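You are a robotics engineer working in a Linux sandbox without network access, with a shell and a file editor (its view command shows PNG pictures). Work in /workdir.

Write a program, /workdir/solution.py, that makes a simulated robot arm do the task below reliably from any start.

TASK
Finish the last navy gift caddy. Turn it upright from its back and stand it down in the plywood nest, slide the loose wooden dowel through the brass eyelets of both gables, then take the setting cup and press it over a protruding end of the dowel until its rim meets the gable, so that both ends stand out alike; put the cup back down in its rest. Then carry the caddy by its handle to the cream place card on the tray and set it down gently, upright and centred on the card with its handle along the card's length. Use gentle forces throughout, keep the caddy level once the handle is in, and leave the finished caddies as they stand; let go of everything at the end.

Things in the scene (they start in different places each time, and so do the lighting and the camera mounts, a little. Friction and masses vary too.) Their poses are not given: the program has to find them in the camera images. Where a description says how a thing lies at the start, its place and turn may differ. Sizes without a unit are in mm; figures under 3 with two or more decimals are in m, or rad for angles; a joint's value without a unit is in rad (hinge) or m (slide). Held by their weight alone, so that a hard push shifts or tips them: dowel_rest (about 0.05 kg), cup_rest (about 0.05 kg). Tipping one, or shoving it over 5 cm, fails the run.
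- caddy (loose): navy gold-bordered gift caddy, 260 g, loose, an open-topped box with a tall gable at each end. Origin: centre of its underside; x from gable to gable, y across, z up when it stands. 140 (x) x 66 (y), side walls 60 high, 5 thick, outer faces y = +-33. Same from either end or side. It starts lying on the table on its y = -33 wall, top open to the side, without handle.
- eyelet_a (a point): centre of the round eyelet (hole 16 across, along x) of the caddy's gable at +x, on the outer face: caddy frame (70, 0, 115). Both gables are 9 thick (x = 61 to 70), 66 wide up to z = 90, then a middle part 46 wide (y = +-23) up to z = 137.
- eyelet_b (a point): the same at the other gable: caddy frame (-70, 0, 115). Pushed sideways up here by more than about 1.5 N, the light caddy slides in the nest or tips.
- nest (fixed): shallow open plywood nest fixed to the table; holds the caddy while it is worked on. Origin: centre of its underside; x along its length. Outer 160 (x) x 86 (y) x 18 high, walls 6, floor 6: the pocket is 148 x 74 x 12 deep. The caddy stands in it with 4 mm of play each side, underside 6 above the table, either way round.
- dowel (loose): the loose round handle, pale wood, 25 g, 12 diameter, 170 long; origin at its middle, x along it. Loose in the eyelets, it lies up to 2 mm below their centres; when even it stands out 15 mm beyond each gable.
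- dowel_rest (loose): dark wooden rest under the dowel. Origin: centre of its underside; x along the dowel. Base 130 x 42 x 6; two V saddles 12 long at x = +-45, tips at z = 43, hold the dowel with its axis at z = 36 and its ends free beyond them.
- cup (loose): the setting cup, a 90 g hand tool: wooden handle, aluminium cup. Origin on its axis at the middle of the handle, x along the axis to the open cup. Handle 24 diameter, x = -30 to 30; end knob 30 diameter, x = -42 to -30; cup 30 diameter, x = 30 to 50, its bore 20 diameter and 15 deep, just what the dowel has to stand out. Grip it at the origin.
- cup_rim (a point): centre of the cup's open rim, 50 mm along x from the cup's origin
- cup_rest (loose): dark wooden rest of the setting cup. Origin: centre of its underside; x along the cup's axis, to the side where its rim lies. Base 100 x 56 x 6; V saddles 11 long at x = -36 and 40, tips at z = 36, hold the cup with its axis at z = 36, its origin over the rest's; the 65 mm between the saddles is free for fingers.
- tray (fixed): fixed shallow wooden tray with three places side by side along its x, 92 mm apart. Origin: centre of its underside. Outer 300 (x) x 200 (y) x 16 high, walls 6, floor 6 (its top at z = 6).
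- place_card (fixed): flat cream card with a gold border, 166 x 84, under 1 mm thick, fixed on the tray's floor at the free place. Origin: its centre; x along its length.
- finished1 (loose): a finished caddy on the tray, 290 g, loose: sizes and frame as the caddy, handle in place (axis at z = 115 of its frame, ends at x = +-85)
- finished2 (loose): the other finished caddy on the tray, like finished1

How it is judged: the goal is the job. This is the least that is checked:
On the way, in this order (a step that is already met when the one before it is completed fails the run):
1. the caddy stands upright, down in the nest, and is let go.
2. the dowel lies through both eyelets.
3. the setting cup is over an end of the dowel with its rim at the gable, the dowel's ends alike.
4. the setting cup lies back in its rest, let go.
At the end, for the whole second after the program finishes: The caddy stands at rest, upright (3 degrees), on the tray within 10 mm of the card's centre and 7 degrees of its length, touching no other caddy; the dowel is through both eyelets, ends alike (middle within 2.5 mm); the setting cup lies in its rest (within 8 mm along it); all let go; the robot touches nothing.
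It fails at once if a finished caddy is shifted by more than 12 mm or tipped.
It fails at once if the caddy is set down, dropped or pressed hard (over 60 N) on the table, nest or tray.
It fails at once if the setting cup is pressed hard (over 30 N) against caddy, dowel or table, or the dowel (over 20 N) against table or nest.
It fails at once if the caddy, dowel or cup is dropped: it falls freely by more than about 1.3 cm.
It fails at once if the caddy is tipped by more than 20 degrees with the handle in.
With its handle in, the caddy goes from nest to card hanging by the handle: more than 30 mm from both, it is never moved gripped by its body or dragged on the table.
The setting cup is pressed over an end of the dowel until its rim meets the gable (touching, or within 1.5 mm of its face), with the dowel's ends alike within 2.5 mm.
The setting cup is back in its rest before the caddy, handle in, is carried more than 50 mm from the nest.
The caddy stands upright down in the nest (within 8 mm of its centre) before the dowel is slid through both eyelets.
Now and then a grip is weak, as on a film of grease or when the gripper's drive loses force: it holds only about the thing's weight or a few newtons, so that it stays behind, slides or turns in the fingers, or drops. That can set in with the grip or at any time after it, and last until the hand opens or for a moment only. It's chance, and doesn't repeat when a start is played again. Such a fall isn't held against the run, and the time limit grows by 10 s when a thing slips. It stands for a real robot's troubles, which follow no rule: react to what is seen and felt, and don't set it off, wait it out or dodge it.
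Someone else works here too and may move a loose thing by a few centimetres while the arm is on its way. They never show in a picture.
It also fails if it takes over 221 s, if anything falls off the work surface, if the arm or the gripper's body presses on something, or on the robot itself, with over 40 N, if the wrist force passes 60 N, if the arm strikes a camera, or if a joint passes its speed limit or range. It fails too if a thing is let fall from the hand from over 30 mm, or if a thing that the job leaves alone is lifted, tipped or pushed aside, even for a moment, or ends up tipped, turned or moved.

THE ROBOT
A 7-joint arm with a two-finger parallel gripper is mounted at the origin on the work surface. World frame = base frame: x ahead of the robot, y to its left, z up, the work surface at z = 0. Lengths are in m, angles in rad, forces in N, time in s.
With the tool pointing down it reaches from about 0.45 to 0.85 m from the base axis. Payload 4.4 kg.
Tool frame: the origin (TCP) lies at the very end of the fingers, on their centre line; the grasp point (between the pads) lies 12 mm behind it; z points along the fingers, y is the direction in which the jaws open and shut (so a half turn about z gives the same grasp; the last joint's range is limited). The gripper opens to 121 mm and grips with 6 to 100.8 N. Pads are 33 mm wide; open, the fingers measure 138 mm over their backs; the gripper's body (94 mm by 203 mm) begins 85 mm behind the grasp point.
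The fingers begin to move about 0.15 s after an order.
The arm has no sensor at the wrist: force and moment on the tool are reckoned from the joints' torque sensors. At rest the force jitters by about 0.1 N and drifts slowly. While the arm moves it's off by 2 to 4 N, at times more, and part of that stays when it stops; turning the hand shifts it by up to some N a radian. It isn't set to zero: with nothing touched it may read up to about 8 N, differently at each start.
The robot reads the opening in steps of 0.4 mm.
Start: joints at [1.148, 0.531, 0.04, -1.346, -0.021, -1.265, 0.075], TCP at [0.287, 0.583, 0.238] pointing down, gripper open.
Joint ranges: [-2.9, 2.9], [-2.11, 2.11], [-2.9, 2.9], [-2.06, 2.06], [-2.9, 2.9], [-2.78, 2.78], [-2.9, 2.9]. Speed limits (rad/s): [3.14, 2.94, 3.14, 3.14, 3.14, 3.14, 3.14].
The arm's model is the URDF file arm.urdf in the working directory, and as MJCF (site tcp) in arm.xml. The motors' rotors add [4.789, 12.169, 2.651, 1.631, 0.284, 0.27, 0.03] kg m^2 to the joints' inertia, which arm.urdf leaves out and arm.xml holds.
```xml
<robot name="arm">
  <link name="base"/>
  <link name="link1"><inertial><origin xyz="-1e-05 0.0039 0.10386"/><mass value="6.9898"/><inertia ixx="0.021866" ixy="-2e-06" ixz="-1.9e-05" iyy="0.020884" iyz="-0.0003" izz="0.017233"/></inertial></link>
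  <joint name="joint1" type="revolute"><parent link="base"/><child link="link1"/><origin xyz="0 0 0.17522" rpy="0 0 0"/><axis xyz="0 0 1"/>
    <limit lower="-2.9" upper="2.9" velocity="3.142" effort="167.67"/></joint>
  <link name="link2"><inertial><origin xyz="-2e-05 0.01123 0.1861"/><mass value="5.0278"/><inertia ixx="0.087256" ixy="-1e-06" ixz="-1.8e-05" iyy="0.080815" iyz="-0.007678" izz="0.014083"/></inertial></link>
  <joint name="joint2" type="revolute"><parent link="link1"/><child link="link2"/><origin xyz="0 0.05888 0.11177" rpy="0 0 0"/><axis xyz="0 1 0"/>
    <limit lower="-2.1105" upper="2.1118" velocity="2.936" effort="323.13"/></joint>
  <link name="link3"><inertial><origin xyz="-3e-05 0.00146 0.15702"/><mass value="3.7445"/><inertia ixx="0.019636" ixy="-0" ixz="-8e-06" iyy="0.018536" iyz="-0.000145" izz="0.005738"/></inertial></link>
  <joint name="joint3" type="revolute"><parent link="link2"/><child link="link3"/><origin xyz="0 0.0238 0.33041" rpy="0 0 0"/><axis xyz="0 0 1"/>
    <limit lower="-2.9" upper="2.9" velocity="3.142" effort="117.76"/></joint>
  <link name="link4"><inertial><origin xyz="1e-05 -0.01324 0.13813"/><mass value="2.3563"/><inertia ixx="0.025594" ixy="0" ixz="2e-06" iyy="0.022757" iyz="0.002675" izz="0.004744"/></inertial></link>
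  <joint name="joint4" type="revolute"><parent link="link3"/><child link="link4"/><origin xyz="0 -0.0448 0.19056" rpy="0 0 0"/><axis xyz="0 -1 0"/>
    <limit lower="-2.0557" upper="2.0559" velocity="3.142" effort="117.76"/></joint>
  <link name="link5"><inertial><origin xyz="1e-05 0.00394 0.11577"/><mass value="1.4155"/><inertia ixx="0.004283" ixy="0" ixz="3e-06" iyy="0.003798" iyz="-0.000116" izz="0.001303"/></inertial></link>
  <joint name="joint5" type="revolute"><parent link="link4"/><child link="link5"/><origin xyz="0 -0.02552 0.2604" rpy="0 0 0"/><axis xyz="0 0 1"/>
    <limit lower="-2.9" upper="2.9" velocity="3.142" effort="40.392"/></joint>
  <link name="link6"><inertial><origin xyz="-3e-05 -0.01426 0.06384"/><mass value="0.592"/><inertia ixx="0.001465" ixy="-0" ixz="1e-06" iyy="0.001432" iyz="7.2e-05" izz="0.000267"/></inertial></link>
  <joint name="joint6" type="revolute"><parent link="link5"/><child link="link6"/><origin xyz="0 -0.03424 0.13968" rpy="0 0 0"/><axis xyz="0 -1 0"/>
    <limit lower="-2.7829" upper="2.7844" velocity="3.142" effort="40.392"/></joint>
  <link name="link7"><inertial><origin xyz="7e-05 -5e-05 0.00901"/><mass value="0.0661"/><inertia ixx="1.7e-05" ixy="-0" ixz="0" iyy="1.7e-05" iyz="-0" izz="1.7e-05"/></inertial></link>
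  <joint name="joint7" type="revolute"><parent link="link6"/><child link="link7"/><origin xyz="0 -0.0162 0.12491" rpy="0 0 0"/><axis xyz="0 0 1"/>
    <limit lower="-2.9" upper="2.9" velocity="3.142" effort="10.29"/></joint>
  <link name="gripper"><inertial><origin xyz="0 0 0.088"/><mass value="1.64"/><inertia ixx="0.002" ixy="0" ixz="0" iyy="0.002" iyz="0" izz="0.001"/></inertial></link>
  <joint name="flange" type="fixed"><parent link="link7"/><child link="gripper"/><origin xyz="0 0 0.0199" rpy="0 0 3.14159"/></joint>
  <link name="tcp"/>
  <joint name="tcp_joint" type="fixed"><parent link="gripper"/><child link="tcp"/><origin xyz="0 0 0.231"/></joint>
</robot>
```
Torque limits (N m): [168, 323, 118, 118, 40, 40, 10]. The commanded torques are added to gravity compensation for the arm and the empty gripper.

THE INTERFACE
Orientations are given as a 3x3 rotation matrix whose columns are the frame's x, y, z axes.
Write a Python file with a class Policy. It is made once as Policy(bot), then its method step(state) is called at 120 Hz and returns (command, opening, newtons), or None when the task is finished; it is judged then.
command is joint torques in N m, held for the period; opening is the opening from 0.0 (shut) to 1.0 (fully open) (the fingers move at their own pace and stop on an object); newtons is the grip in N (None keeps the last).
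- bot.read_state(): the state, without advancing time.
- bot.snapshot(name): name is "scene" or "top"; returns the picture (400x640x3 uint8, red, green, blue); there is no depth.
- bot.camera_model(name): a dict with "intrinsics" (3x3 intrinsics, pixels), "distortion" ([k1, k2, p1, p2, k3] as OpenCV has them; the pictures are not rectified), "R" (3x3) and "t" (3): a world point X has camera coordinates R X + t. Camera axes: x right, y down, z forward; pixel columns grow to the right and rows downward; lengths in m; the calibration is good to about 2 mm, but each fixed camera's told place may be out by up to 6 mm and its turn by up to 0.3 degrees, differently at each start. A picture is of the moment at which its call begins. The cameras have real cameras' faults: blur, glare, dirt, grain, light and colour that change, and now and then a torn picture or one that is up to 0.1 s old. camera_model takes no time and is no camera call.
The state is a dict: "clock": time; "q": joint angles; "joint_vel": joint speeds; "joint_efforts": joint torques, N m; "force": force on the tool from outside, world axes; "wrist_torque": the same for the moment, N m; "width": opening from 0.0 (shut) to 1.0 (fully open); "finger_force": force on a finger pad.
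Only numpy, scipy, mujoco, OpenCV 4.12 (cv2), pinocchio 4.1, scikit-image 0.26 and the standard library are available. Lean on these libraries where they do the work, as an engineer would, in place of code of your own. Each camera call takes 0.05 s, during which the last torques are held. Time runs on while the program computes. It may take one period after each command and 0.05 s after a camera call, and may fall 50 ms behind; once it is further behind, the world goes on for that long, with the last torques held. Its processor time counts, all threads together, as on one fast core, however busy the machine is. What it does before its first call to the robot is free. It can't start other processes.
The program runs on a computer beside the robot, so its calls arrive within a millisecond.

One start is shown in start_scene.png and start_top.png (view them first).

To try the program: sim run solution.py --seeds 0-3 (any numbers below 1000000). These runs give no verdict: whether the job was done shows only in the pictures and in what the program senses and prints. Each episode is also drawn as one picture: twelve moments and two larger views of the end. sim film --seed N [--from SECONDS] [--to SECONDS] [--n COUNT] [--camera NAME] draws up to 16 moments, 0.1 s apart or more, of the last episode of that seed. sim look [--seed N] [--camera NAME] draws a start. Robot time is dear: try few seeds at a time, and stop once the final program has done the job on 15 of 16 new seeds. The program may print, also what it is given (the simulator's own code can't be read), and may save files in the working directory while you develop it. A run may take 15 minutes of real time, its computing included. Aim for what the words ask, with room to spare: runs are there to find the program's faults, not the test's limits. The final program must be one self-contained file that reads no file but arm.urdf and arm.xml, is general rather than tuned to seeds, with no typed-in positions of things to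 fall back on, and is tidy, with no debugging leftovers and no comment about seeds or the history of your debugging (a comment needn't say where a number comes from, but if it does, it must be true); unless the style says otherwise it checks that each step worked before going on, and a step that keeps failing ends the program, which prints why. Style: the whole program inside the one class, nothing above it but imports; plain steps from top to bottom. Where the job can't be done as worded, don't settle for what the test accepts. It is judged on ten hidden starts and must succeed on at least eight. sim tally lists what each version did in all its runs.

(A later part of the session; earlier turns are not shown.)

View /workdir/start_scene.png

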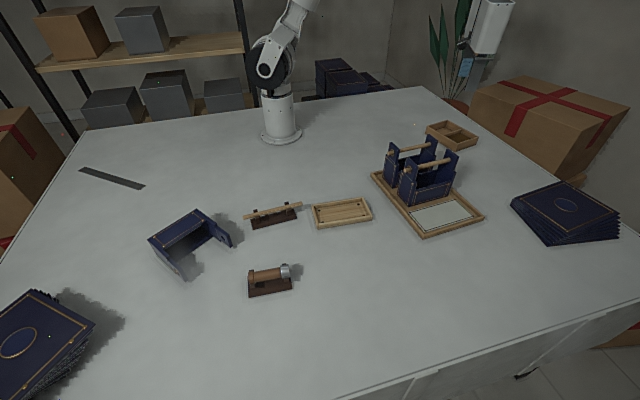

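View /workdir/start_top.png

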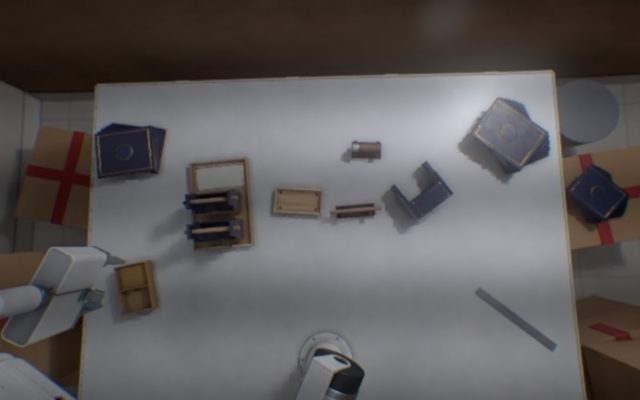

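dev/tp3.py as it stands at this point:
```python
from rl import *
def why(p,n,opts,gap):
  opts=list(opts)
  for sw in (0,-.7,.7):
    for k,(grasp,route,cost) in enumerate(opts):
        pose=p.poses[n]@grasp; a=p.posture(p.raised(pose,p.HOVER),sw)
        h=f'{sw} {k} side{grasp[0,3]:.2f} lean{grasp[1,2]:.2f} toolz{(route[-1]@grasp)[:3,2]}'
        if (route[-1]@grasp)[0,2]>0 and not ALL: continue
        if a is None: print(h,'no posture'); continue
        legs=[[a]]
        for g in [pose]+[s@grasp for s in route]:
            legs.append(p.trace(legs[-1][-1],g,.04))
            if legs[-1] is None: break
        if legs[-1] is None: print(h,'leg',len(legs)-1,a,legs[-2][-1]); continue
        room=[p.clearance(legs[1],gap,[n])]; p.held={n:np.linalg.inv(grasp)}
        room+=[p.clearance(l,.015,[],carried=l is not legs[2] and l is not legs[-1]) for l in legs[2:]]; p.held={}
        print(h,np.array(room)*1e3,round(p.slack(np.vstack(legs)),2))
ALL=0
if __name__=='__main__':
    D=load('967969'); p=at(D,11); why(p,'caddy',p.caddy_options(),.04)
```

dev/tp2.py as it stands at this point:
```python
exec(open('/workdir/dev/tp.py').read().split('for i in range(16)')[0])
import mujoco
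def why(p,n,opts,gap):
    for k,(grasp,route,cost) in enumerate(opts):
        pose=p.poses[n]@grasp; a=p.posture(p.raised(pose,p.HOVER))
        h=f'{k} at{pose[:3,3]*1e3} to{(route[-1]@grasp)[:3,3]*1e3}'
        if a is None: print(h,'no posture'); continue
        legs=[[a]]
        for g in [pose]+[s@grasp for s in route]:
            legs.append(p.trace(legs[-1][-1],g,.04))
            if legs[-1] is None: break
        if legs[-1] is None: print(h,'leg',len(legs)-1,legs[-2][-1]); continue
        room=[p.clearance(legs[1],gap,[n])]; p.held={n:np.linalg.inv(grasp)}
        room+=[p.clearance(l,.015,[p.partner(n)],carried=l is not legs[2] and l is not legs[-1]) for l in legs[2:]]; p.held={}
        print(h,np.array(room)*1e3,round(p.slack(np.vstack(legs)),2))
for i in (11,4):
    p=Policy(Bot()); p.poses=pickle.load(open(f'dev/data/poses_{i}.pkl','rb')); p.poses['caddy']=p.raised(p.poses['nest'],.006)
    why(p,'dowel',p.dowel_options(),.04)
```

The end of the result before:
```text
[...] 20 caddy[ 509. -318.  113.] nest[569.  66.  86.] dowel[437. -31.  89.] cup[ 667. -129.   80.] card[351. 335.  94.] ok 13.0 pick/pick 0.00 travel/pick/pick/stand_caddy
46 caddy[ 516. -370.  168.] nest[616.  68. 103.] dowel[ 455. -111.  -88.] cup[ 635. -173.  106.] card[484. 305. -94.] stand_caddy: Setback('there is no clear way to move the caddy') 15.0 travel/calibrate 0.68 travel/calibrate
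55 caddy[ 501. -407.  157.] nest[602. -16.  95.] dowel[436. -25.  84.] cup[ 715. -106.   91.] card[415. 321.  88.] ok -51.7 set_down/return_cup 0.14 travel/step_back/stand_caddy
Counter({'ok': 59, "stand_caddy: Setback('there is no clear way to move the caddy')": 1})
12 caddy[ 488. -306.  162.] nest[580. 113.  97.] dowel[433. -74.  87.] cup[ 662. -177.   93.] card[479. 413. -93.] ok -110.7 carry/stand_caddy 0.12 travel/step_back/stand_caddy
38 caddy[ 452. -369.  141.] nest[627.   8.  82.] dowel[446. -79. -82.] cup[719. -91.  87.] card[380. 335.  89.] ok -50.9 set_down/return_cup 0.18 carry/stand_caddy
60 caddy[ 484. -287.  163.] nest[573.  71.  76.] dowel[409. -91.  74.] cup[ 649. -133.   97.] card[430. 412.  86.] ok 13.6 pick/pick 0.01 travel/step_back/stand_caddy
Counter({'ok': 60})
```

```bash
cd /workdir/dev && cat > dry2.py <<'E'
src=open('/workdir/dev/dry.py').read().split("PS=[")[0]; exec(src)
p=Dry(B())
base=Policy.clearance
SEEN=collections.Counter()
def cl(s,path,gap,touching=(),carried=True):
    r=base(s,path,gap,touching,carried)
    if r<-.025:
        for q in path:
            if base(s,[q],gap,touching,carried)<-.025:
                for c in s.scene_data.contact:
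                    if c.dist<-.025:
                        g=mujoco.mj_geomDistance(s.scene,s.scene_data,*c.geom,.1,None)
                        SEEN[(*s.owner[c.geom],*s.scene.geom_type[c.geom].tolist(),round(c.dist,2),round(g,3))]+=1
    return r
Dry.clearance=cl
for f in '1_59 2_9 2_50 4_12'.split():
    P0,*_=pickle.load(open(f'/tmp/dry_{f}.pkl','rb')); p.poses=dict(P0); p.held={}; p.threaded=False;p.target=p.home.copy(); p.state['width']=p.opening=1.; p.worst=(1,''); p.least=(9,'')
    for a in (p.calibrate,p.stand_caddy,p.thread_dowel,p.set_dowel,p.return_cup,p.deliver): run(a())
for k,v in SEEN.most_common(25): print(v,*k)
Dry.clearance=base
from tp3 import why
import tp3; tp3.ALL=1
_,p.poses,p.target,_,_=pickle.load(open('/tmp/dry_3_46.pkl','rb')); p.threaded=False; p.held={}; why(p,'caddy',p.caddy_options(),.04)
E
python dry2.py | cut -c1-200 | grep -v "no posture"
```

```text
527 gripper caddy 6 6 -0.04 -0.038
62 gripper caddy 6 6 -0.03 -0.038
60 dowel gripper 5 6 -0.03 -0.027
44 gripper caddy 6 6 -0.22 0.001
40 gripper caddy 6 6 -0.04 -0.036
40 gripper caddy 6 6 -0.03 -0.036
32 gripper caddy 6 6 -0.04 0.007
28 gripper caddy 6 6 -0.05 0.011
24 gripper caddy 6 6 -0.07 0.015
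22 gripper caddy 6 6 -0.05 0.001
20 cup gripper 5 6 -0.03 -0.026
20 gripper caddy 6 6 -0.04 -0.037
20 gripper caddy 6 6 -0.03 -0.037
18 gripper finished1 6 6 -0.19 0.033
18 gripper caddy 6 6 -0.03 -0.028
14 gripper caddy 6 6 -0.04 0.009
14 gripper caddy 6 6 -0.08 0.025
13 world right_finger 0 6 -0.05 -0.05
12 gripper caddy 6 6 -0.07 0.005
12 gripper caddy 6 6 -0.07 0.014
12 gripper caddy 6 6 -0.07 0.032
10 world right_finger 0 6 -0.03 -0.034
10 world right_finger 0 6 -0.03 -0.037
10 gripper caddy 6 6 -0.06 0.006
7 world right_finger 0 6 -0.03 -0.035
0 0 side-0.07 lean-0.50 toolz[ 0.49  0.12 -0.87] leg 5 [ 0.14  0.95 -0.16 -1.63 -0.98 -1.16  2.5 ] [-0.53  0.69 -0.02 -1.28  0.01 -1.17  2.36]
0 1 side-0.07 lean-0.50 toolz[ 0.49  0.12 -0.87] leg 6 [ 0.14  0.95 -0.16 -1.63 -0.98 -1.16 -0.64] [ 0.05  0.57  0.03 -1.5  -0.02 -1.07 -0.15]
0 2 side-0.07 lean-0.64 toolz[ 0.63  0.15 -0.77] leg 5 [ 0.08  0.86 -0.15 -1.64 -0.88 -1.06  2.37] [-0.53  0.72 -0.02 -1.24  0.01 -1.19  2.36]
0 3 side-0.07 lean-0.64 toolz[ 0.63  0.15 -0.77] leg 6 [ 0.08  0.86 -0.15 -1.64 -0.88 -1.06 -0.77] [ 0.05  0.58  0.02 -1.49 -0.01 -1.07 -0.15]
0 4 side-0.07 lean-0.77 toolz[ 0.74  0.18 -0.64] leg 5 [ 0.01  0.79 -0.13 -1.63 -0.75 -0.97  2.21] [-0.53  0.74 -0.02 -1.2   0.01 -1.21  2.36]
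0 5 side-0.07 lean-0.77 toolz[ 0.74  0.18 -0.64] leg 6 [ 0.01  0.79 -0.13 -1.63 -0.75 -0.97 -0.93] [ 0.06  0.58  0.02 -1.49 -0.01 -1.07 -0.16]
0 6 side-0.07 lean-0.87 toolz[ 0.84  0.2  -0.5 ] leg 5 [-0.08  0.73 -0.1  -1.61 -0.58 -0.92  2.02] [-0.54  0.75 -0.01 -1.17  0.01 -1.22  2.36]
0 7 side-0.07 lean-0.87 toolz[ 0.84  0.2  -0.5 ] leg 6 [-0.08  0.73 -0.1  -1.61 -0.58 -0.92 -1.13] [ 0.06  0.58  0.02 -1.48 -0.01 -1.08 -0.16]
0 8 side0.07 lean-0.50 toolz[ 0.49  0.12 -0.87] leg 1 [ 0.22  0.83 -0.18 -2.   -1.04 -1.06  2.74] [ 0.22  0.83 -0.18 -2.   -1.04 -1.06  2.74]
0 9 side0.07 lean-0.50 toolz[ 0.49  0.12 -0.87] leg 6 [ 0.22  0.83 -0.18 -2.   -1.04 -1.06 -0.4 ] [ 0.25  0.54  0.04 -1.55 -0.02 -1.05  0.06]
0 10 side0.07 lean-0.64 toolz[ 0.63  0.15 -0.77] leg 3 [ 0.16  0.72 -0.17 -2.02 -0.97 -0.94  2.6 ] [ 0.15  0.81 -0.17 -2.03 -1.03 -0.88  2.71]
0 11 side0.07 lean-0.64 toolz[ 0.63  0.15 -0.77] leg 3 [ 0.16  0.72 -0.17 -2.02 -0.97 -0.94 -0.54] [ 0.15  0.81 -0.17 -2.03 -1.03 -0.88 -0.43]
0 12 side0.07 lean-0.77 toolz[ 0.74  0.18 -0.64] leg 1 [ 0.08  0.63 -0.16 -2.01 -0.86 -0.83  2.42] [ 0.08  0.63 -0.16 -2.01 -0.86 -0.83  2.42]
0 13 side0.07 lean-0.77 toolz[ 0.74  0.18 -0.64] leg 1 [ 0.08  0.63 -0.16 -2.01 -0.86 -0.83 -0.72] [ 0.08  0.63 -0.16 -2.01 -0.86 -0.83 -0.72]
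0 14 side0.07 lean-0.87 toolz[ 0.84  0.2  -0.5 ] leg 1 [-0.03  0.56 -0.14 -1.99 -0.68 -0.76  2.18] [-0.03  0.56 -0.14 -1.99 -0.68 -0.76  2.18]
0 15 side0.07 lean-0.87 toolz[ 0.84  0.2  -0.5 ] leg 1 [-0.03  0.56 -0.14 -1.99 -0.68 -0.76 -0.96] [-0.03  0.56 -0.14 -1.99 -0.68 -0.76 -0.96]
0 16 side-0.07 lean-0.50 toolz[-0.49 -0.12 -0.87] [-25.28 -25.28 -10.16  15.    15.    15.    15.  ] 0.21
0 17 side-0.07 lean-0.50 toolz[-0.49 -0.12 -0.87] leg 4 [ 0.14  0.95 -0.16 -1.63 -0.98 -1.16 -0.64] [-0.44  0.63  0.03 -1.39 -0.02 -1.12 -1.76]
0 18 side-0.07 lean-0.64 toolz[-0.63 -0.15 -0.77] [-13.9 -13.9   5.5  15.   15.   15.   15. ] 0.19
0 19 side-0.07 lean-0.64 toolz[-0.63 -0.15 -0.77] leg 4 [ 0.08  0.86 -0.15 -1.64 -0.88 -1.06 -0.77] [-0.43  0.63  0.03 -1.39 -0.02 -1.12 -1.76]
0 20 side-0.07 lean-0.77 toolz[-0.74 -0.18 -0.64] leg 6 [ 0.01  0.79 -0.13 -1.63 -0.75 -0.97  2.21] [ 0.15  0.5   0.18 -1.63 -0.1  -1.02  0.13]
0 21 side-0.07 lean-0.77 toolz[-0.74 -0.18 -0.64] leg 4 [ 0.01  0.79 -0.13 -1.63 -0.75 -0.97 -0.93] [-0.43  0.63  0.02 -1.39 -0.02 -1.12 -1.76]
0 22 side-0.07 lean-0.87 toolz[-0.84 -0.2  -0.5 ] leg 6 [-0.08  0.73 -0.1  -1.61 -0.58 -0.92  2.02] [ 0.15  0.5   0.18 -1.63 -0.1  -1.02  0.13]
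0 23 side-0.07 lean-0.87 toolz[-0.84 -0.2  -0.5 ] leg 4 [-0.08  0.73 -0.1  -1.61 -0.58 -0.92 -1.13] [-0.43  0.63  0.02 -1.39 -0.01 -1.12 -1.76]
0 24 side0.07 lean-0.50 toolz[-0.49 -0.12 -0.87] leg 1 [ 0.22  0.83 -0.18 -2.   -1.04 -1.06  2.74] [ 0.22  0.83 -0.18 -2.   -1.04 -1.06  2.74]
0 25 side0.07 lean-0.50 toolz[-0.49 -0.12 -0.87] leg 4 [ 0.22  0.83 -0.18 -2.   -1.04 -1.06 -0.4 ] [-0.45  0.43 -0.02 -1.75  0.01 -0.96 -1.84]
0 26 side0.07 lean-0.64 toolz[-0.63 -0.15 -0.77] leg 3 [ 0.16  0.72 -0.17 -2.02 -0.97 -0.94  2.6 ] [ 0.15  0.81 -0.17 -2.03 -1.03 -0.88  2.71]
0 27 side0.07 lean-0.64 toolz[-0.63 -0.15 -0.77] leg 3 [ 0.16  0.72 -0.17 -2.02 -0.97 -0.94 -0.54] [ 0.15  0.81 -0.17 -2.03 -1.03 -0.88 -0.43]
0 28 side0.07 lean-0.77 toolz[-0.74 -0.18 -0.64] leg 1 [ 0.08  0.63 -0.16 -2.01 -0.86 -0.83  2.42] [ 0.08  0.63 -0.16 -2.01 -0.86 -0.83  2.42]
0 29 side0.07 lean-0.77 toolz[-0.74 -0.18 -0.64] leg 1 [ 0.08  0.63 -0.16 -2.01 -0.86 -0.83 -0.72] [ 0.08  0.63 -0.16 -2.01 -0.86 -0.83 -0.72]
0 30 side0.07 lean-0.87 toolz[-0.84 -0.2  -0.5 ] leg 1 [-0.03  0.56 -0.14 -1.99 -0.68 -0.76  2.18] [-0.03  0.56 -0.14 -1.99 -0.68 -0.76  2.18]
0 31 side0.07 lean-0.87 toolz[-0.84 -0.2  -0.5 ] leg 1 [-0.03  0.56 -0.14 -1.99 -0.68 -0.76 -0.96] [-0.03  0.56 -0.14 -1.99 -0.68 -0.76 -0.96]
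0 32 side-0.07 lean-0.50 toolz[-0.27 -0.82 -0.5 ] [-25.28 -25.28 -10.16  15.    15.    -3.33 -46.5 ] 0.2
0 33 side-0.07 lean-0.50 toolz[-0.27 -0.82 -0.5 ] [ -2.62  -2.62  15.    15.    15.     2.85 -46.5 ] 0.38
0 34 side-0.07 lean-0.64 toolz[-0.24 -0.73 -0.64] [-13.9  -13.9    5.5   15.    15.     2.85 -60.77] 0.29
0 35 side-0.07 lean-0.64 toolz[-0.24 -0.73 -0.64] [ 12.49  12.49  15.    15.    15.     2.85 -60.77] 0.38
0 36 side-0.07 lean-0.77 toolz[-0.2  -0.61 -0.77] [-0.52 -0.52 15.   15.   15.    2.85 -1.85] 0.37
0 37 side-0.07 lean-0.77 toolz[-0.2  -0.61 -0.77] [13.65 13.65 15.   15.   15.    2.85 13.65] 0.37
0 38 side-0.07 lean-0.87 toolz[-0.16 -0.47 -0.87] [14.73 14.73 15.   15.   15.    2.85 14.84] 0.35
0 39 side-0.07 lean-0.87 toolz[-0.16 -0.47 -0.87] [14.84 14.84 15.   15.   15.    2.85 14.84] 0.35
0 40 side-0.07 lean-1.00 toolz[-0.  0. -1.] [15.   15.   15.   15.   15.    2.85 15.  ] 0.39
0 41 side-0.07 lean-1.00 toolz[ 0. -0. -1.] [15.   15.   15.   15.   15.    2.85 15.  ] 0.39
0 42 side-0.07 lean-0.94 toolz[ 0.11  0.32 -0.94] [15.   15.   15.   15.   15.    2.85 15.  ] 0.49
0 43 side-0.07 lean-0.94 toolz[ 0.11  0.32 -0.94] [15.   15.   15.   15.   15.    2.85 15.  ] 0.49
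0 44 side0.07 lean-0.50 toolz[-0.27 -0.82 -0.5 ] leg 1 [ 0.22  0.83 -0.18 -2.   -1.04 -1.06  2.74] [ 0.22  0.83 -0.18 -2.   -1.04 -1.06  2.74]
0 45 side0.07 lean-0.50 toolz[-0.27 -0.82 -0.5 ] [  4.42   4.42  15.    15.    15.     2.85 -26.1 ] 0.0
0 46 side0.07 lean-0.64 toolz[-0.24 -0.73 -0.64] leg 3 [ 0.16  0.72 -0.17 -2.02 -0.97 -0.94  2.6 ] [ 0.15  0.81 -0.17 -2.03 -1.03 -0.88  2.71]
0 47 side0.07 lean-0.64 toolz[-0.24 -0.73 -0.64] leg 3 [ 0.16  0.72 -0.17 -2.02 -0.97 -0.94 -0.54] [ 0.15  0.81 -0.17 -2.03 -1.03 -0.88 -0.43]
0 48 side0.07 lean-0.77 toolz[-0.2  -0.61 -0.77] leg 1 [ 0.08  0.63 -0.16 -2.01 -0.86 -0.83  2.42] [ 0.08  0.63 -0.16 -2.01 -0.86 -0.83  2.42]
0 49 side0.07 lean-0.77 toolz[-0.2  -0.61 -0.77] leg 1 [ 0.08  0.63 -0.16 -2.01 -0.86 -0.83 -0.72] [ 0.08  0.63 -0.16 -2.01 -0.86 -0.83 -0.72]
0 50 side0.07 lean-0.87 toolz[-0.16 -0.47 -0.87] leg 1 [-0.03  0.56 -0.14 -1.99 -0.68 -0.76  2.18] [-0.03  0.56 -0.14 -1.99 -0.68 -0.76  2.18]
0 51 side0.07 lean-0.87 toolz[-0.16 -0.47 -0.87] leg 1 [-0.03  0.56 -0.14 -1.99 -0.68 -0.76 -0.96] [-0.03  0.56 -0.14 -1.99 -0.68 -0.76 -0.96]
0 52 side0.07 lean-1.00 toolz[-0.  0. -1.] [15.   15.   15.   15.   15.    2.85 -0.21] 0.03
0 53 side0.07 lean-1.00 toolz[ 0. -0. -1.] [15.   15.   15.   15.   15.    2.85 -0.21] 0.03
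0 54 side0.07 lean-0.94 toolz[ 0.11  0.32 -0.94] [15.   15.   15.   15.   15.    2.85 -0.05] 0.14
0 55 side0.07 lean-0.94 toolz[ 0.11  0.32 -0.94] [15.   15.   15.   15.   15.    2.85 -0.05] 0.14
-0.7 0 side-0.07 lean-0.50 toolz[ 0.49  0.12 -0.87] [-25.28 -25.31 -25.31  15.    15.    15.    15.  ] 0.11
-0.7 1 side-0.07 lean-0.50 toolz[ 0.49  0.12 -0.87] [-2.62 -2.62 15.   15.   15.   15.   15.  ] 0.11
-0.7 2 side-0.07 lean-0.64 toolz[ 0.63  0.15 -0.77] leg 6 [ 0.39  1.11 -0.73 -1.51 -0.3  -0.85  1.95] [ 0.36  0.73 -0.53 -1.37  0.38 -1.14  2.69]
-0.7 3 side-0.07 lean-0.64 toolz[ 0.63  0.15 -0.77] leg 6 [ 0.39  1.11 -0.73 -1.51 -0.3  -0.85 -1.19] [ 0.36  0.73 -0.53 -1.37  0.38 -1.14 -0.45]
-0.7 4 side-0.07 lean-0.77 toolz[ 0.74  0.18 -0.64] leg 6 [ 0.31  1.02 -0.7  -1.5  -0.16 -0.83  1.77] [ 0.36  0.74 -0.54 -1.36  0.39 -1.15  2.68]
-0.7 5 side-0.07 lean-0.77 toolz[ 0.74  0.18 -0.64] leg 6 [ 0.31  1.02 -0.7  -1.5  -0.16 -0.83 -1.37] [ 0.36  0.74 -0.54 -1.36  0.39 -1.15 -0.46]
-0.7 6 side-0.07 lean-0.87 toolz[ 0.84  0.2  -0.5 ] leg 6 [ 0.22  0.94 -0.67 -1.47 -0.   -0.85  1.57] [ 0.37  0.75 -0.55 -1.35  0.4  -1.15  2.68]
-0.7 7 side-0.07 lean-0.87 toolz[ 0.84  0.2  -0.5 ] leg 6 [ 0.22  0.94 -0.67 -1.47 -0.   -0.85 -1.57] [ 0.37  0.75 -0.55 -1.35  0.4  -1.15 -0.46]
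-0.7 8 side0.07 lean-0.50 toolz[ 0.49  0.12 -0.87] leg 5 [ 0.59  1.12 -0.77 -1.88 -0.49 -0.71  2.29] [-0.09  0.68 -0.51 -1.46  0.35 -1.1   2.24]
-0.7 9 side0.07 lean-0.50 toolz[ 0.49  0.12 -0.87] leg 6 [ 0.59  1.12 -0.77 -1.88 -0.49 -0.71 -0.85] [ 0.54  0.68 -0.46 -1.44  0.32 -1.1  -0.21]
-0.7 10 side0.07 lean-0.64 toolz[ 0.63  0.15 -0.77] leg 5 [ 0.54  1.   -0.76 -1.89 -0.38 -0.66  2.11] [-0.1   0.7  -0.52 -1.42  0.36 -1.11  2.24]
-0.7 11 side0.07 lean-0.64 toolz[ 0.63  0.15 -0.77] leg 6 [ 0.54  1.   -0.76 -1.89 -0.38 -0.66 -1.03] [ 0.55  0.69 -0.47 -1.43  0.33 -1.11 -0.21]
-0.7 12 side0.07 lean-0.77 toolz[ 0.74  0.18 -0.64] leg 5 [ 0.45  0.89 -0.74 -1.88 -0.24 -0.63  1.89] [-0.1   0.72 -0.53 -1.39  0.38 -1.13  2.23]
-0.7 13 side0.07 lean-0.77 toolz[ 0.74  0.18 -0.64] leg 6 [ 0.45  0.89 -0.74 -1.88 -0.24 -0.63 -1.25] [ 0.56  0.69 -0.49 -1.42  0.34 -1.11 -0.22]
-0.7 14 side0.07 lean-0.87 toolz[ 0.84  0.2  -0.5 ] leg 5 [ 0.34  0.79 -0.7  -1.85 -0.07 -0.64  1.65] [-0.1   0.75 -0.55 -1.36  0.4  -1.15  2.21]
-0.7 15 side0.07 lean-0.87 toolz[ 0.84  0.2  -0.5 ] leg 6 [ 0.34  0.79 -0.7  -1.85 -0.07 -0.64 -1.49] [ 0.57  0.71 -0.51 -1.41  0.36 -1.12 -0.24]
-0.7 16 side-0.07 lean-0.50 toolz[-0.49 -0.12 -0.87] [-25.28 -25.31 -25.31  15.    15.    15.    15.  ] 0.33
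-0.7 17 side-0.07 lean-0.50 toolz[-0.49 -0.12 -0.87] leg 4 [ 0.44  1.21 -0.75 -1.51 -0.42 -0.89 -1.03] [-0.17  0.77 -0.49 -1.27  0.36 -1.18 -2.03]
-0.7 18 side-0.07 lean-0.64 toolz[-0.63 -0.15 -0.77] [-31.11 -31.22   5.5   15.    15.    15.    15.  ] 0.25
-0.7 19 side-0.07 lean-0.64 toolz[-0.63 -0.15 -0.77] leg 4 [ 0.39  1.11 -0.73 -1.51 -0.3  -0.85 -1.19] [-0.16  0.78 -0.5  -1.27  0.37 -1.18 -2.04]
-0.7 20 side-0.07 lean-0.77 toolz[-0.74 -0.18 -0.64] leg 6 [ 0.31  1.02 -0.7  -1.5  -0.16 -0.83  1.77] [ 0.51  0.63 -0.38 -1.5   0.25 -1.07 -0.16]
-0.7 21 side-0.07 lean-0.77 toolz[-0.74 -0.18 -0.64] leg 4 [ 0.31  1.02 -0.7  -1.5  -0.16 -0.83 -1.37] [-0.16  0.78 -0.51 -1.27  0.38 -1.18 -2.04]
-0.7 22 side-0.07 lean-0.87 toolz[-0.84 -0.2  -0.5 ] leg 6 [ 0.22  0.94 -0.67 -1.47 -0.   -0.85  1.57] [ 0.52  0.63 -0.4  -1.5   0.26 -1.07 -0.17]
-0.7 23 side-0.07 lean-0.87 toolz[-0.84 -0.2  -0.5 ] leg 4 [ 0.22  0.94 -0.67 -1.47 -0.   -0.85 -1.57] [-0.15  0.78 -0.52 -1.27  0.39 -1.19 -2.05]
-0.7 24 side0.07 lean-0.50 toolz[-0.49 -0.12 -0.87] [-0.24 -0.24  5.03 15.   15.   15.   15.  ] 0.13
-0.7 25 side0.07 lean-0.50 toolz[-0.49 -0.12 -0.87] leg 4 [ 0.59  1.12 -0.77 -1.88 -0.49 -0.71 -0.85] [-0.15  0.56 -0.49 -1.65  0.3  -1.01 -2.09]
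-0.7 26 side0.07 lean-0.64 toolz[-0.63 -0.15 -0.77] [-0.24 -0.24 15.   15.   15.   15.   15.  ] 0.13
-0.7 27 side0.07 lean-0.64 toolz[-0.63 -0.15 -0.77] leg 4 [ 0.54  1.   -0.76 -1.89 -0.38 -0.66 -1.03] [-0.14  0.57 -0.5  -1.65  0.31 -1.01 -2.1 ]
-0.7 28 side0.07 lean-0.77 toolz[-0.74 -0.18 -0.64] leg 6 [ 0.45  0.89 -0.74 -1.88 -0.24 -0.63  1.89] [ 0.28  0.65 -0.36 -1.45  0.24 -1.08 -0.36]
-0.7 29 side0.07 lean-0.77 toolz[-0.74 -0.18 -0.64] leg 4 [ 0.45  0.89 -0.74 -1.88 -0.24 -0.63 -1.25] [-0.13  0.57 -0.51 -1.64  0.32 -1.01 -2.1 ]
-0.7 30 side0.07 lean-0.87 toolz[-0.84 -0.2  -0.5 ] leg 6 [ 0.34  0.79 -0.7  -1.85 -0.07 -0.64  1.65] [ 0.29  0.65 -0.38 -1.45  0.26 -1.09 -0.37]
-0.7 31 side0.07 lean-0.87 toolz[-0.84 -0.2  -0.5 ] leg 4 [ 0.34  0.79 -0.7  -1.85 -0.07 -0.64 -1.49] [-0.11  0.58 -0.54 -1.64  0.34 -1.01 -2.12]
-0.7 32 side-0.07 lean-0.50 toolz[-0.27 -0.82 -0.5 ] [-25.28 -25.31 -25.31  15.    15.    -3.33 -46.5 ] 0.51
-0.7 33 side-0.07 lean-0.50 toolz[-0.27 -0.82 -0.5 ] [ -2.62  -2.62  15.    15.    15.     2.85 -46.5 ] 0.51
-0.7 34 side-0.07 lean-0.64 toolz[-0.24 -0.73 -0.64] [-31.11 -31.22   5.5   15.    15.     2.85 -60.77] 0.51
-0.7 35 side-0.07 lean-0.64 toolz[-0.24 -0.73 -0.64] [ 12.49  12.49  15.    15.    15.     2.85 -60.77] 0.51
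-0.7 36 side-0.07 lean-0.77 toolz[-0.2  -0.61 -0.77] [-0.52 -0.52 15.   15.   15.    2.85 -1.85] 0.48
-0.7 37 side-0.07 lean-0.77 toolz[-0.2  -0.61 -0.77] [13.65 13.65 15.   15.   15.    2.85 13.65] 0.48
-0.7 38 side-0.07 lean-0.87 toolz[-0.16 -0.47 -0.87] [14.73 14.73 15.   15.   15.    2.85 14.84] 0.48
-0.7 39 side-0.07 lean-0.87 toolz[-0.16 -0.47 -0.87] [14.84 14.84 15.   15.   15.    2.85 14.84] 0.48
-0.7 40 side-0.07 lean-1.00 toolz[-0.  0. -1.] [15.   15.   15.   15.   15.    2.85 15.  ] 0.53
-0.7 41 side-0.07 lean-1.00 toolz[ 0. -0. -1.] [15.   15.   15.   15.   15.    2.85 15.  ] 0.53
-0.7 42 side-0.07 lean-0.94 toolz[ 0.11  0.32 -0.94] [15.   15.   15.   15.   15.    2.85 15.  ] 0.61
-0.7 43 side-0.07 lean-0.94 toolz[ 0.11  0.32 -0.94] [15.   15.   15.   15.   15.    2.85 15.  ] 0.45
-0.7 44 side0.07 lean-0.50 toolz[-0.27 -0.82 -0.5 ] [ -0.24  -0.24   5.03  15.    15.     2.85 -37.31] 0.13
-0.7 45 side0.07 lean-0.50 toolz[-0.27 -0.82 -0.5 ] [  4.42   4.42  15.    15.    15.     2.85 -26.1 ] 0.13
-0.7 46 side0.07 lean-0.64 toolz[-0.24 -0.73 -0.64] [-0.24 -0.24 15.   15.   15.    2.85 -4.89] 0.13
-0.7 47 side0.07 lean-0.64 toolz[-0.24 -0.73 -0.64] [13.04 13.04 15.   15.   15.    2.85 -4.89] 0.13
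-0.7 48 side0.07 lean-0.77 toolz[-0.2  -0.61 -0.77] [ 13.65  13.65  15.    15.    15.     2.85 -87.84] 0.13
-0.7 49 side0.07 lean-0.77 toolz[-0.2  -0.61 -0.77] [ 13.65  13.65  15.    15.    15.     2.85 -87.84] 0.13
-0.7 50 side0.07 lean-0.87 toolz[-0.16 -0.47 -0.87] [14.84 14.84 15.   15.   15.    2.85 -1.77] 0.12
-0.7 51 side0.07 lean-0.87 toolz[-0.16 -0.47 -0.87] [14.84 14.84 15.   15.   15.    2.85 -1.77] 0.12
-0.7 52 side0.07 lean-1.00 toolz[-0.  0. -1.] [15.   15.   15.   15.   15.    2.85 -0.21] 0.18
-0.7 53 side0.07 lean-1.00 toolz[ 0. -0. -1.] [15.   15.   15.   15.   15.    2.85 -0.21] 0.18
-0.7 54 side0.07 lean-0.94 toolz[ 0.11  0.32 -0.94] [15.   15.   15.   15.   15.    2.85 -0.05] 0.26
-0.7 55 side0.07 lean-0.94 toolz[ 0.11  0.32 -0.94] [15.   15.   15.   15.   15.    2.85 -0.05] 0.23
0.7 0 side-0.07 lean-0.50 toolz[ 0.49  0.12 -0.87] leg 5 [-0.29  0.9   0.49 -1.75 -1.31 -1.55  2.69] [-0.89  0.64  0.6  -1.43 -0.37 -1.18  2.66]
0.7 1 side-0.07 lean-0.50 toolz[ 0.49  0.12 -0.87] leg 6 [-0.29  0.9   0.49 -1.75 -1.31 -1.55 -0.45] [-0.37  0.53  0.66 -1.64 -0.36 -1.09  0.16]
0.7 2 side-0.07 lean-0.64 toolz[ 0.63  0.15 -0.77] leg 5 [-0.35  0.81  0.51 -1.77 -1.22 -1.4   2.59] [-0.88  0.66  0.59 -1.39 -0.38 -1.21  2.65]
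0.7 3 side-0.07 lean-0.64 toolz[ 0.63  0.15 -0.77] leg 6 [-0.35  0.81  0.51 -1.77 -1.22 -1.4  -0.55] [-0.36  0.53  0.65 -1.64 -0.35 -1.09  0.15]
0.7 4 side-0.07 lean-0.77 toolz[ 0.74  0.18 -0.64] leg 5 [-0.43  0.73  0.53 -1.77 -1.11 -1.26  2.47] [-0.87  0.68  0.59 -1.35 -0.38 -1.22  2.65]
0.7 5 side-0.07 lean-0.77 toolz[ 0.74  0.18 -0.64] leg 6 [-0.43  0.73  0.53 -1.77 -1.11 -1.26 -0.67] [-0.36  0.53  0.65 -1.63 -0.35 -1.1   0.15]
0.7 6 side-0.07 lean-0.87 toolz[ 0.84  0.2  -0.5 ] leg 5 [-0.51  0.68  0.55 -1.75 -0.97 -1.15  2.32] [-0.87  0.7   0.59 -1.32 -0.39 -1.24  2.64]
0.7 7 side-0.07 lean-0.87 toolz[ 0.84  0.2  -0.5 ] leg 6 [-0.51  0.68  0.55 -1.75 -0.97 -1.15 -0.83] [-0.36  0.54  0.64 -1.63 -0.35 -1.1   0.15]
0.7 16 side-0.07 lean-0.50 toolz[-0.49 -0.12 -0.87] [-25.28 -25.28 -10.16  15.    15.    15.    15.  ] 0.04
0.7 17 side-0.07 lean-0.50 toolz[-0.49 -0.12 -0.87] leg 4 [-0.29  0.9   0.49 -1.75 -1.31 -1.55 -0.45] [-0.83  0.59  0.65 -1.54 -0.38 -1.14 -1.46]
0.7 18 side-0.07 lean-0.64 toolz[-0.63 -0.15 -0.77] [-13.9 -13.9   5.5  15.   15.   15.   15. ] 0.06
0.7 19 side-0.07 lean-0.64 toolz[-0.63 -0.15 -0.77] leg 4 [-0.35  0.81  0.51 -1.77 -1.22 -1.4  -0.55] [-0.82  0.59  0.64 -1.54 -0.37 -1.14 -1.46]
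0.7 20 side-0.07 lean-0.77 toolz[-0.74 -0.18 -0.64] leg 6 [-0.43  0.73  0.53 -1.77 -1.11 -1.26  2.47] [-0.28  0.48  0.81 -1.76 -0.39 -1.07  0.43]
0.7 21 side-0.07 lean-0.77 toolz[-0.74 -0.18 -0.64] leg 4 [-0.43  0.73  0.53 -1.77 -1.11 -1.26 -0.67] [-0.82  0.59  0.64 -1.54 -0.37 -1.14 -1.46]
0.7 22 side-0.07 lean-0.87 toolz[-0.84 -0.2  -0.5 ] leg 6 [-0.51  0.68  0.55 -1.75 -0.97 -1.15  2.32] [-0.28  0.48  0.81 -1.77 -0.39 -1.06  0.43]
0.7 23 side-0.07 lean-0.87 toolz[-0.84 -0.2  -0.5 ] leg 4 [-0.51  0.68  0.55 -1.75 -0.97 -1.15 -0.83] [-0.81  0.59  0.64 -1.54 -0.37 -1.14 -1.46]
0.7 32 side-0.07 lean-0.50 toolz[-0.27 -0.82 -0.5 ] leg 7 [-0.29  0.9   0.49 -1.75 -1.31 -1.55  2.69] [-0.23  0.98  0.52 -1.7  -1.2  -1.64  2.81]
0.7 33 side-0.07 lean-0.50 toolz[-0.27 -0.82 -0.5 ] [ -2.62  -2.62  15.    15.    15.     2.85 -46.5 ] 0.25
0.7 34 side-0.07 lean-0.64 toolz[-0.24 -0.73 -0.64] [-13.9  -13.9    5.5   15.    15.     2.85 -60.77] 0.04
0.7 35 side-0.07 lean-0.64 toolz[-0.24 -0.73 -0.64] [ 12.49  12.49  15.    15.    15.     2.85 -60.77] 0.25
0.7 36 side-0.07 lean-0.77 toolz[-0.2  -0.61 -0.77] [-0.52 -0.52 15.   15.   15.    2.85 -1.85] 0.13
0.7 37 side-0.07 lean-0.77 toolz[-0.2  -0.61 -0.77] [13.65 13.65 15.   15.   15.    2.85 13.65] 0.24
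0.7 38 side-0.07 lean-0.87 toolz[-0.16 -0.47 -0.87] [14.73 14.73 15.   15.   15.    2.85 14.84] 0.21
0.7 39 side-0.07 lean-0.87 toolz[-0.16 -0.47 -0.87] [14.84 14.84 15.   15.   15.    2.85 14.84] 0.21
0.7 40 side-0.07 lean-1.00 toolz[-0.  0. -1.] [15.   15.   15.   15.   15.    2.85 15.  ] 0.23
0.7 41 side-0.07 lean-1.00 toolz[ 0. -0. -1.] [15.   15.   15.   15.   15.    2.85 15.  ] 0.23
0.7 42 side-0.07 lean-0.94 toolz[ 0.11  0.32 -0.94] [15.   15.   15.   15.   15.    2.85 15.  ] 0.33
0.7 43 side-0.07 lean-0.94 toolz[ 0.11  0.32 -0.94] [15.   15.   15.   15.   15.    2.85 15.  ] 0.33
0.7 52 side0.07 lean-1.00 toolz[-0.  0. -1.] leg 1 [-0.91  0.44  0.62 -1.97 -0.34 -0.84  1.68] [-0.91  0.44  0.62 -1.97 -0.34 -0.84  1.68]
0.7 53 side0.07 lean-1.00 toolz[ 0. -0. -1.] leg 1 [-0.91  0.44  0.62 -1.97 -0.34 -0.84 -1.46] [-0.91  0.44  0.62 -1.97 -0.34 -0.84 -1.46]
0.7 54 side0.07 lean-0.94 toolz[ 0.11  0.32 -0.94] leg 6 [-1.13  0.55  0.68 -1.81 -0.   -0.98  1.28] [-0.85  0.28  0.66 -2.01 -0.22 -0.91  1.81]
0.7 55 side0.07 lean-0.94 toolz[ 0.11  0.32 -0.94] leg 6 [-1.13  0.55  0.68 -1.81 -0.   -0.98 -1.86] [-0.85  0.28  0.66 -2.01 -0.22 -0.91 -1.33]
```

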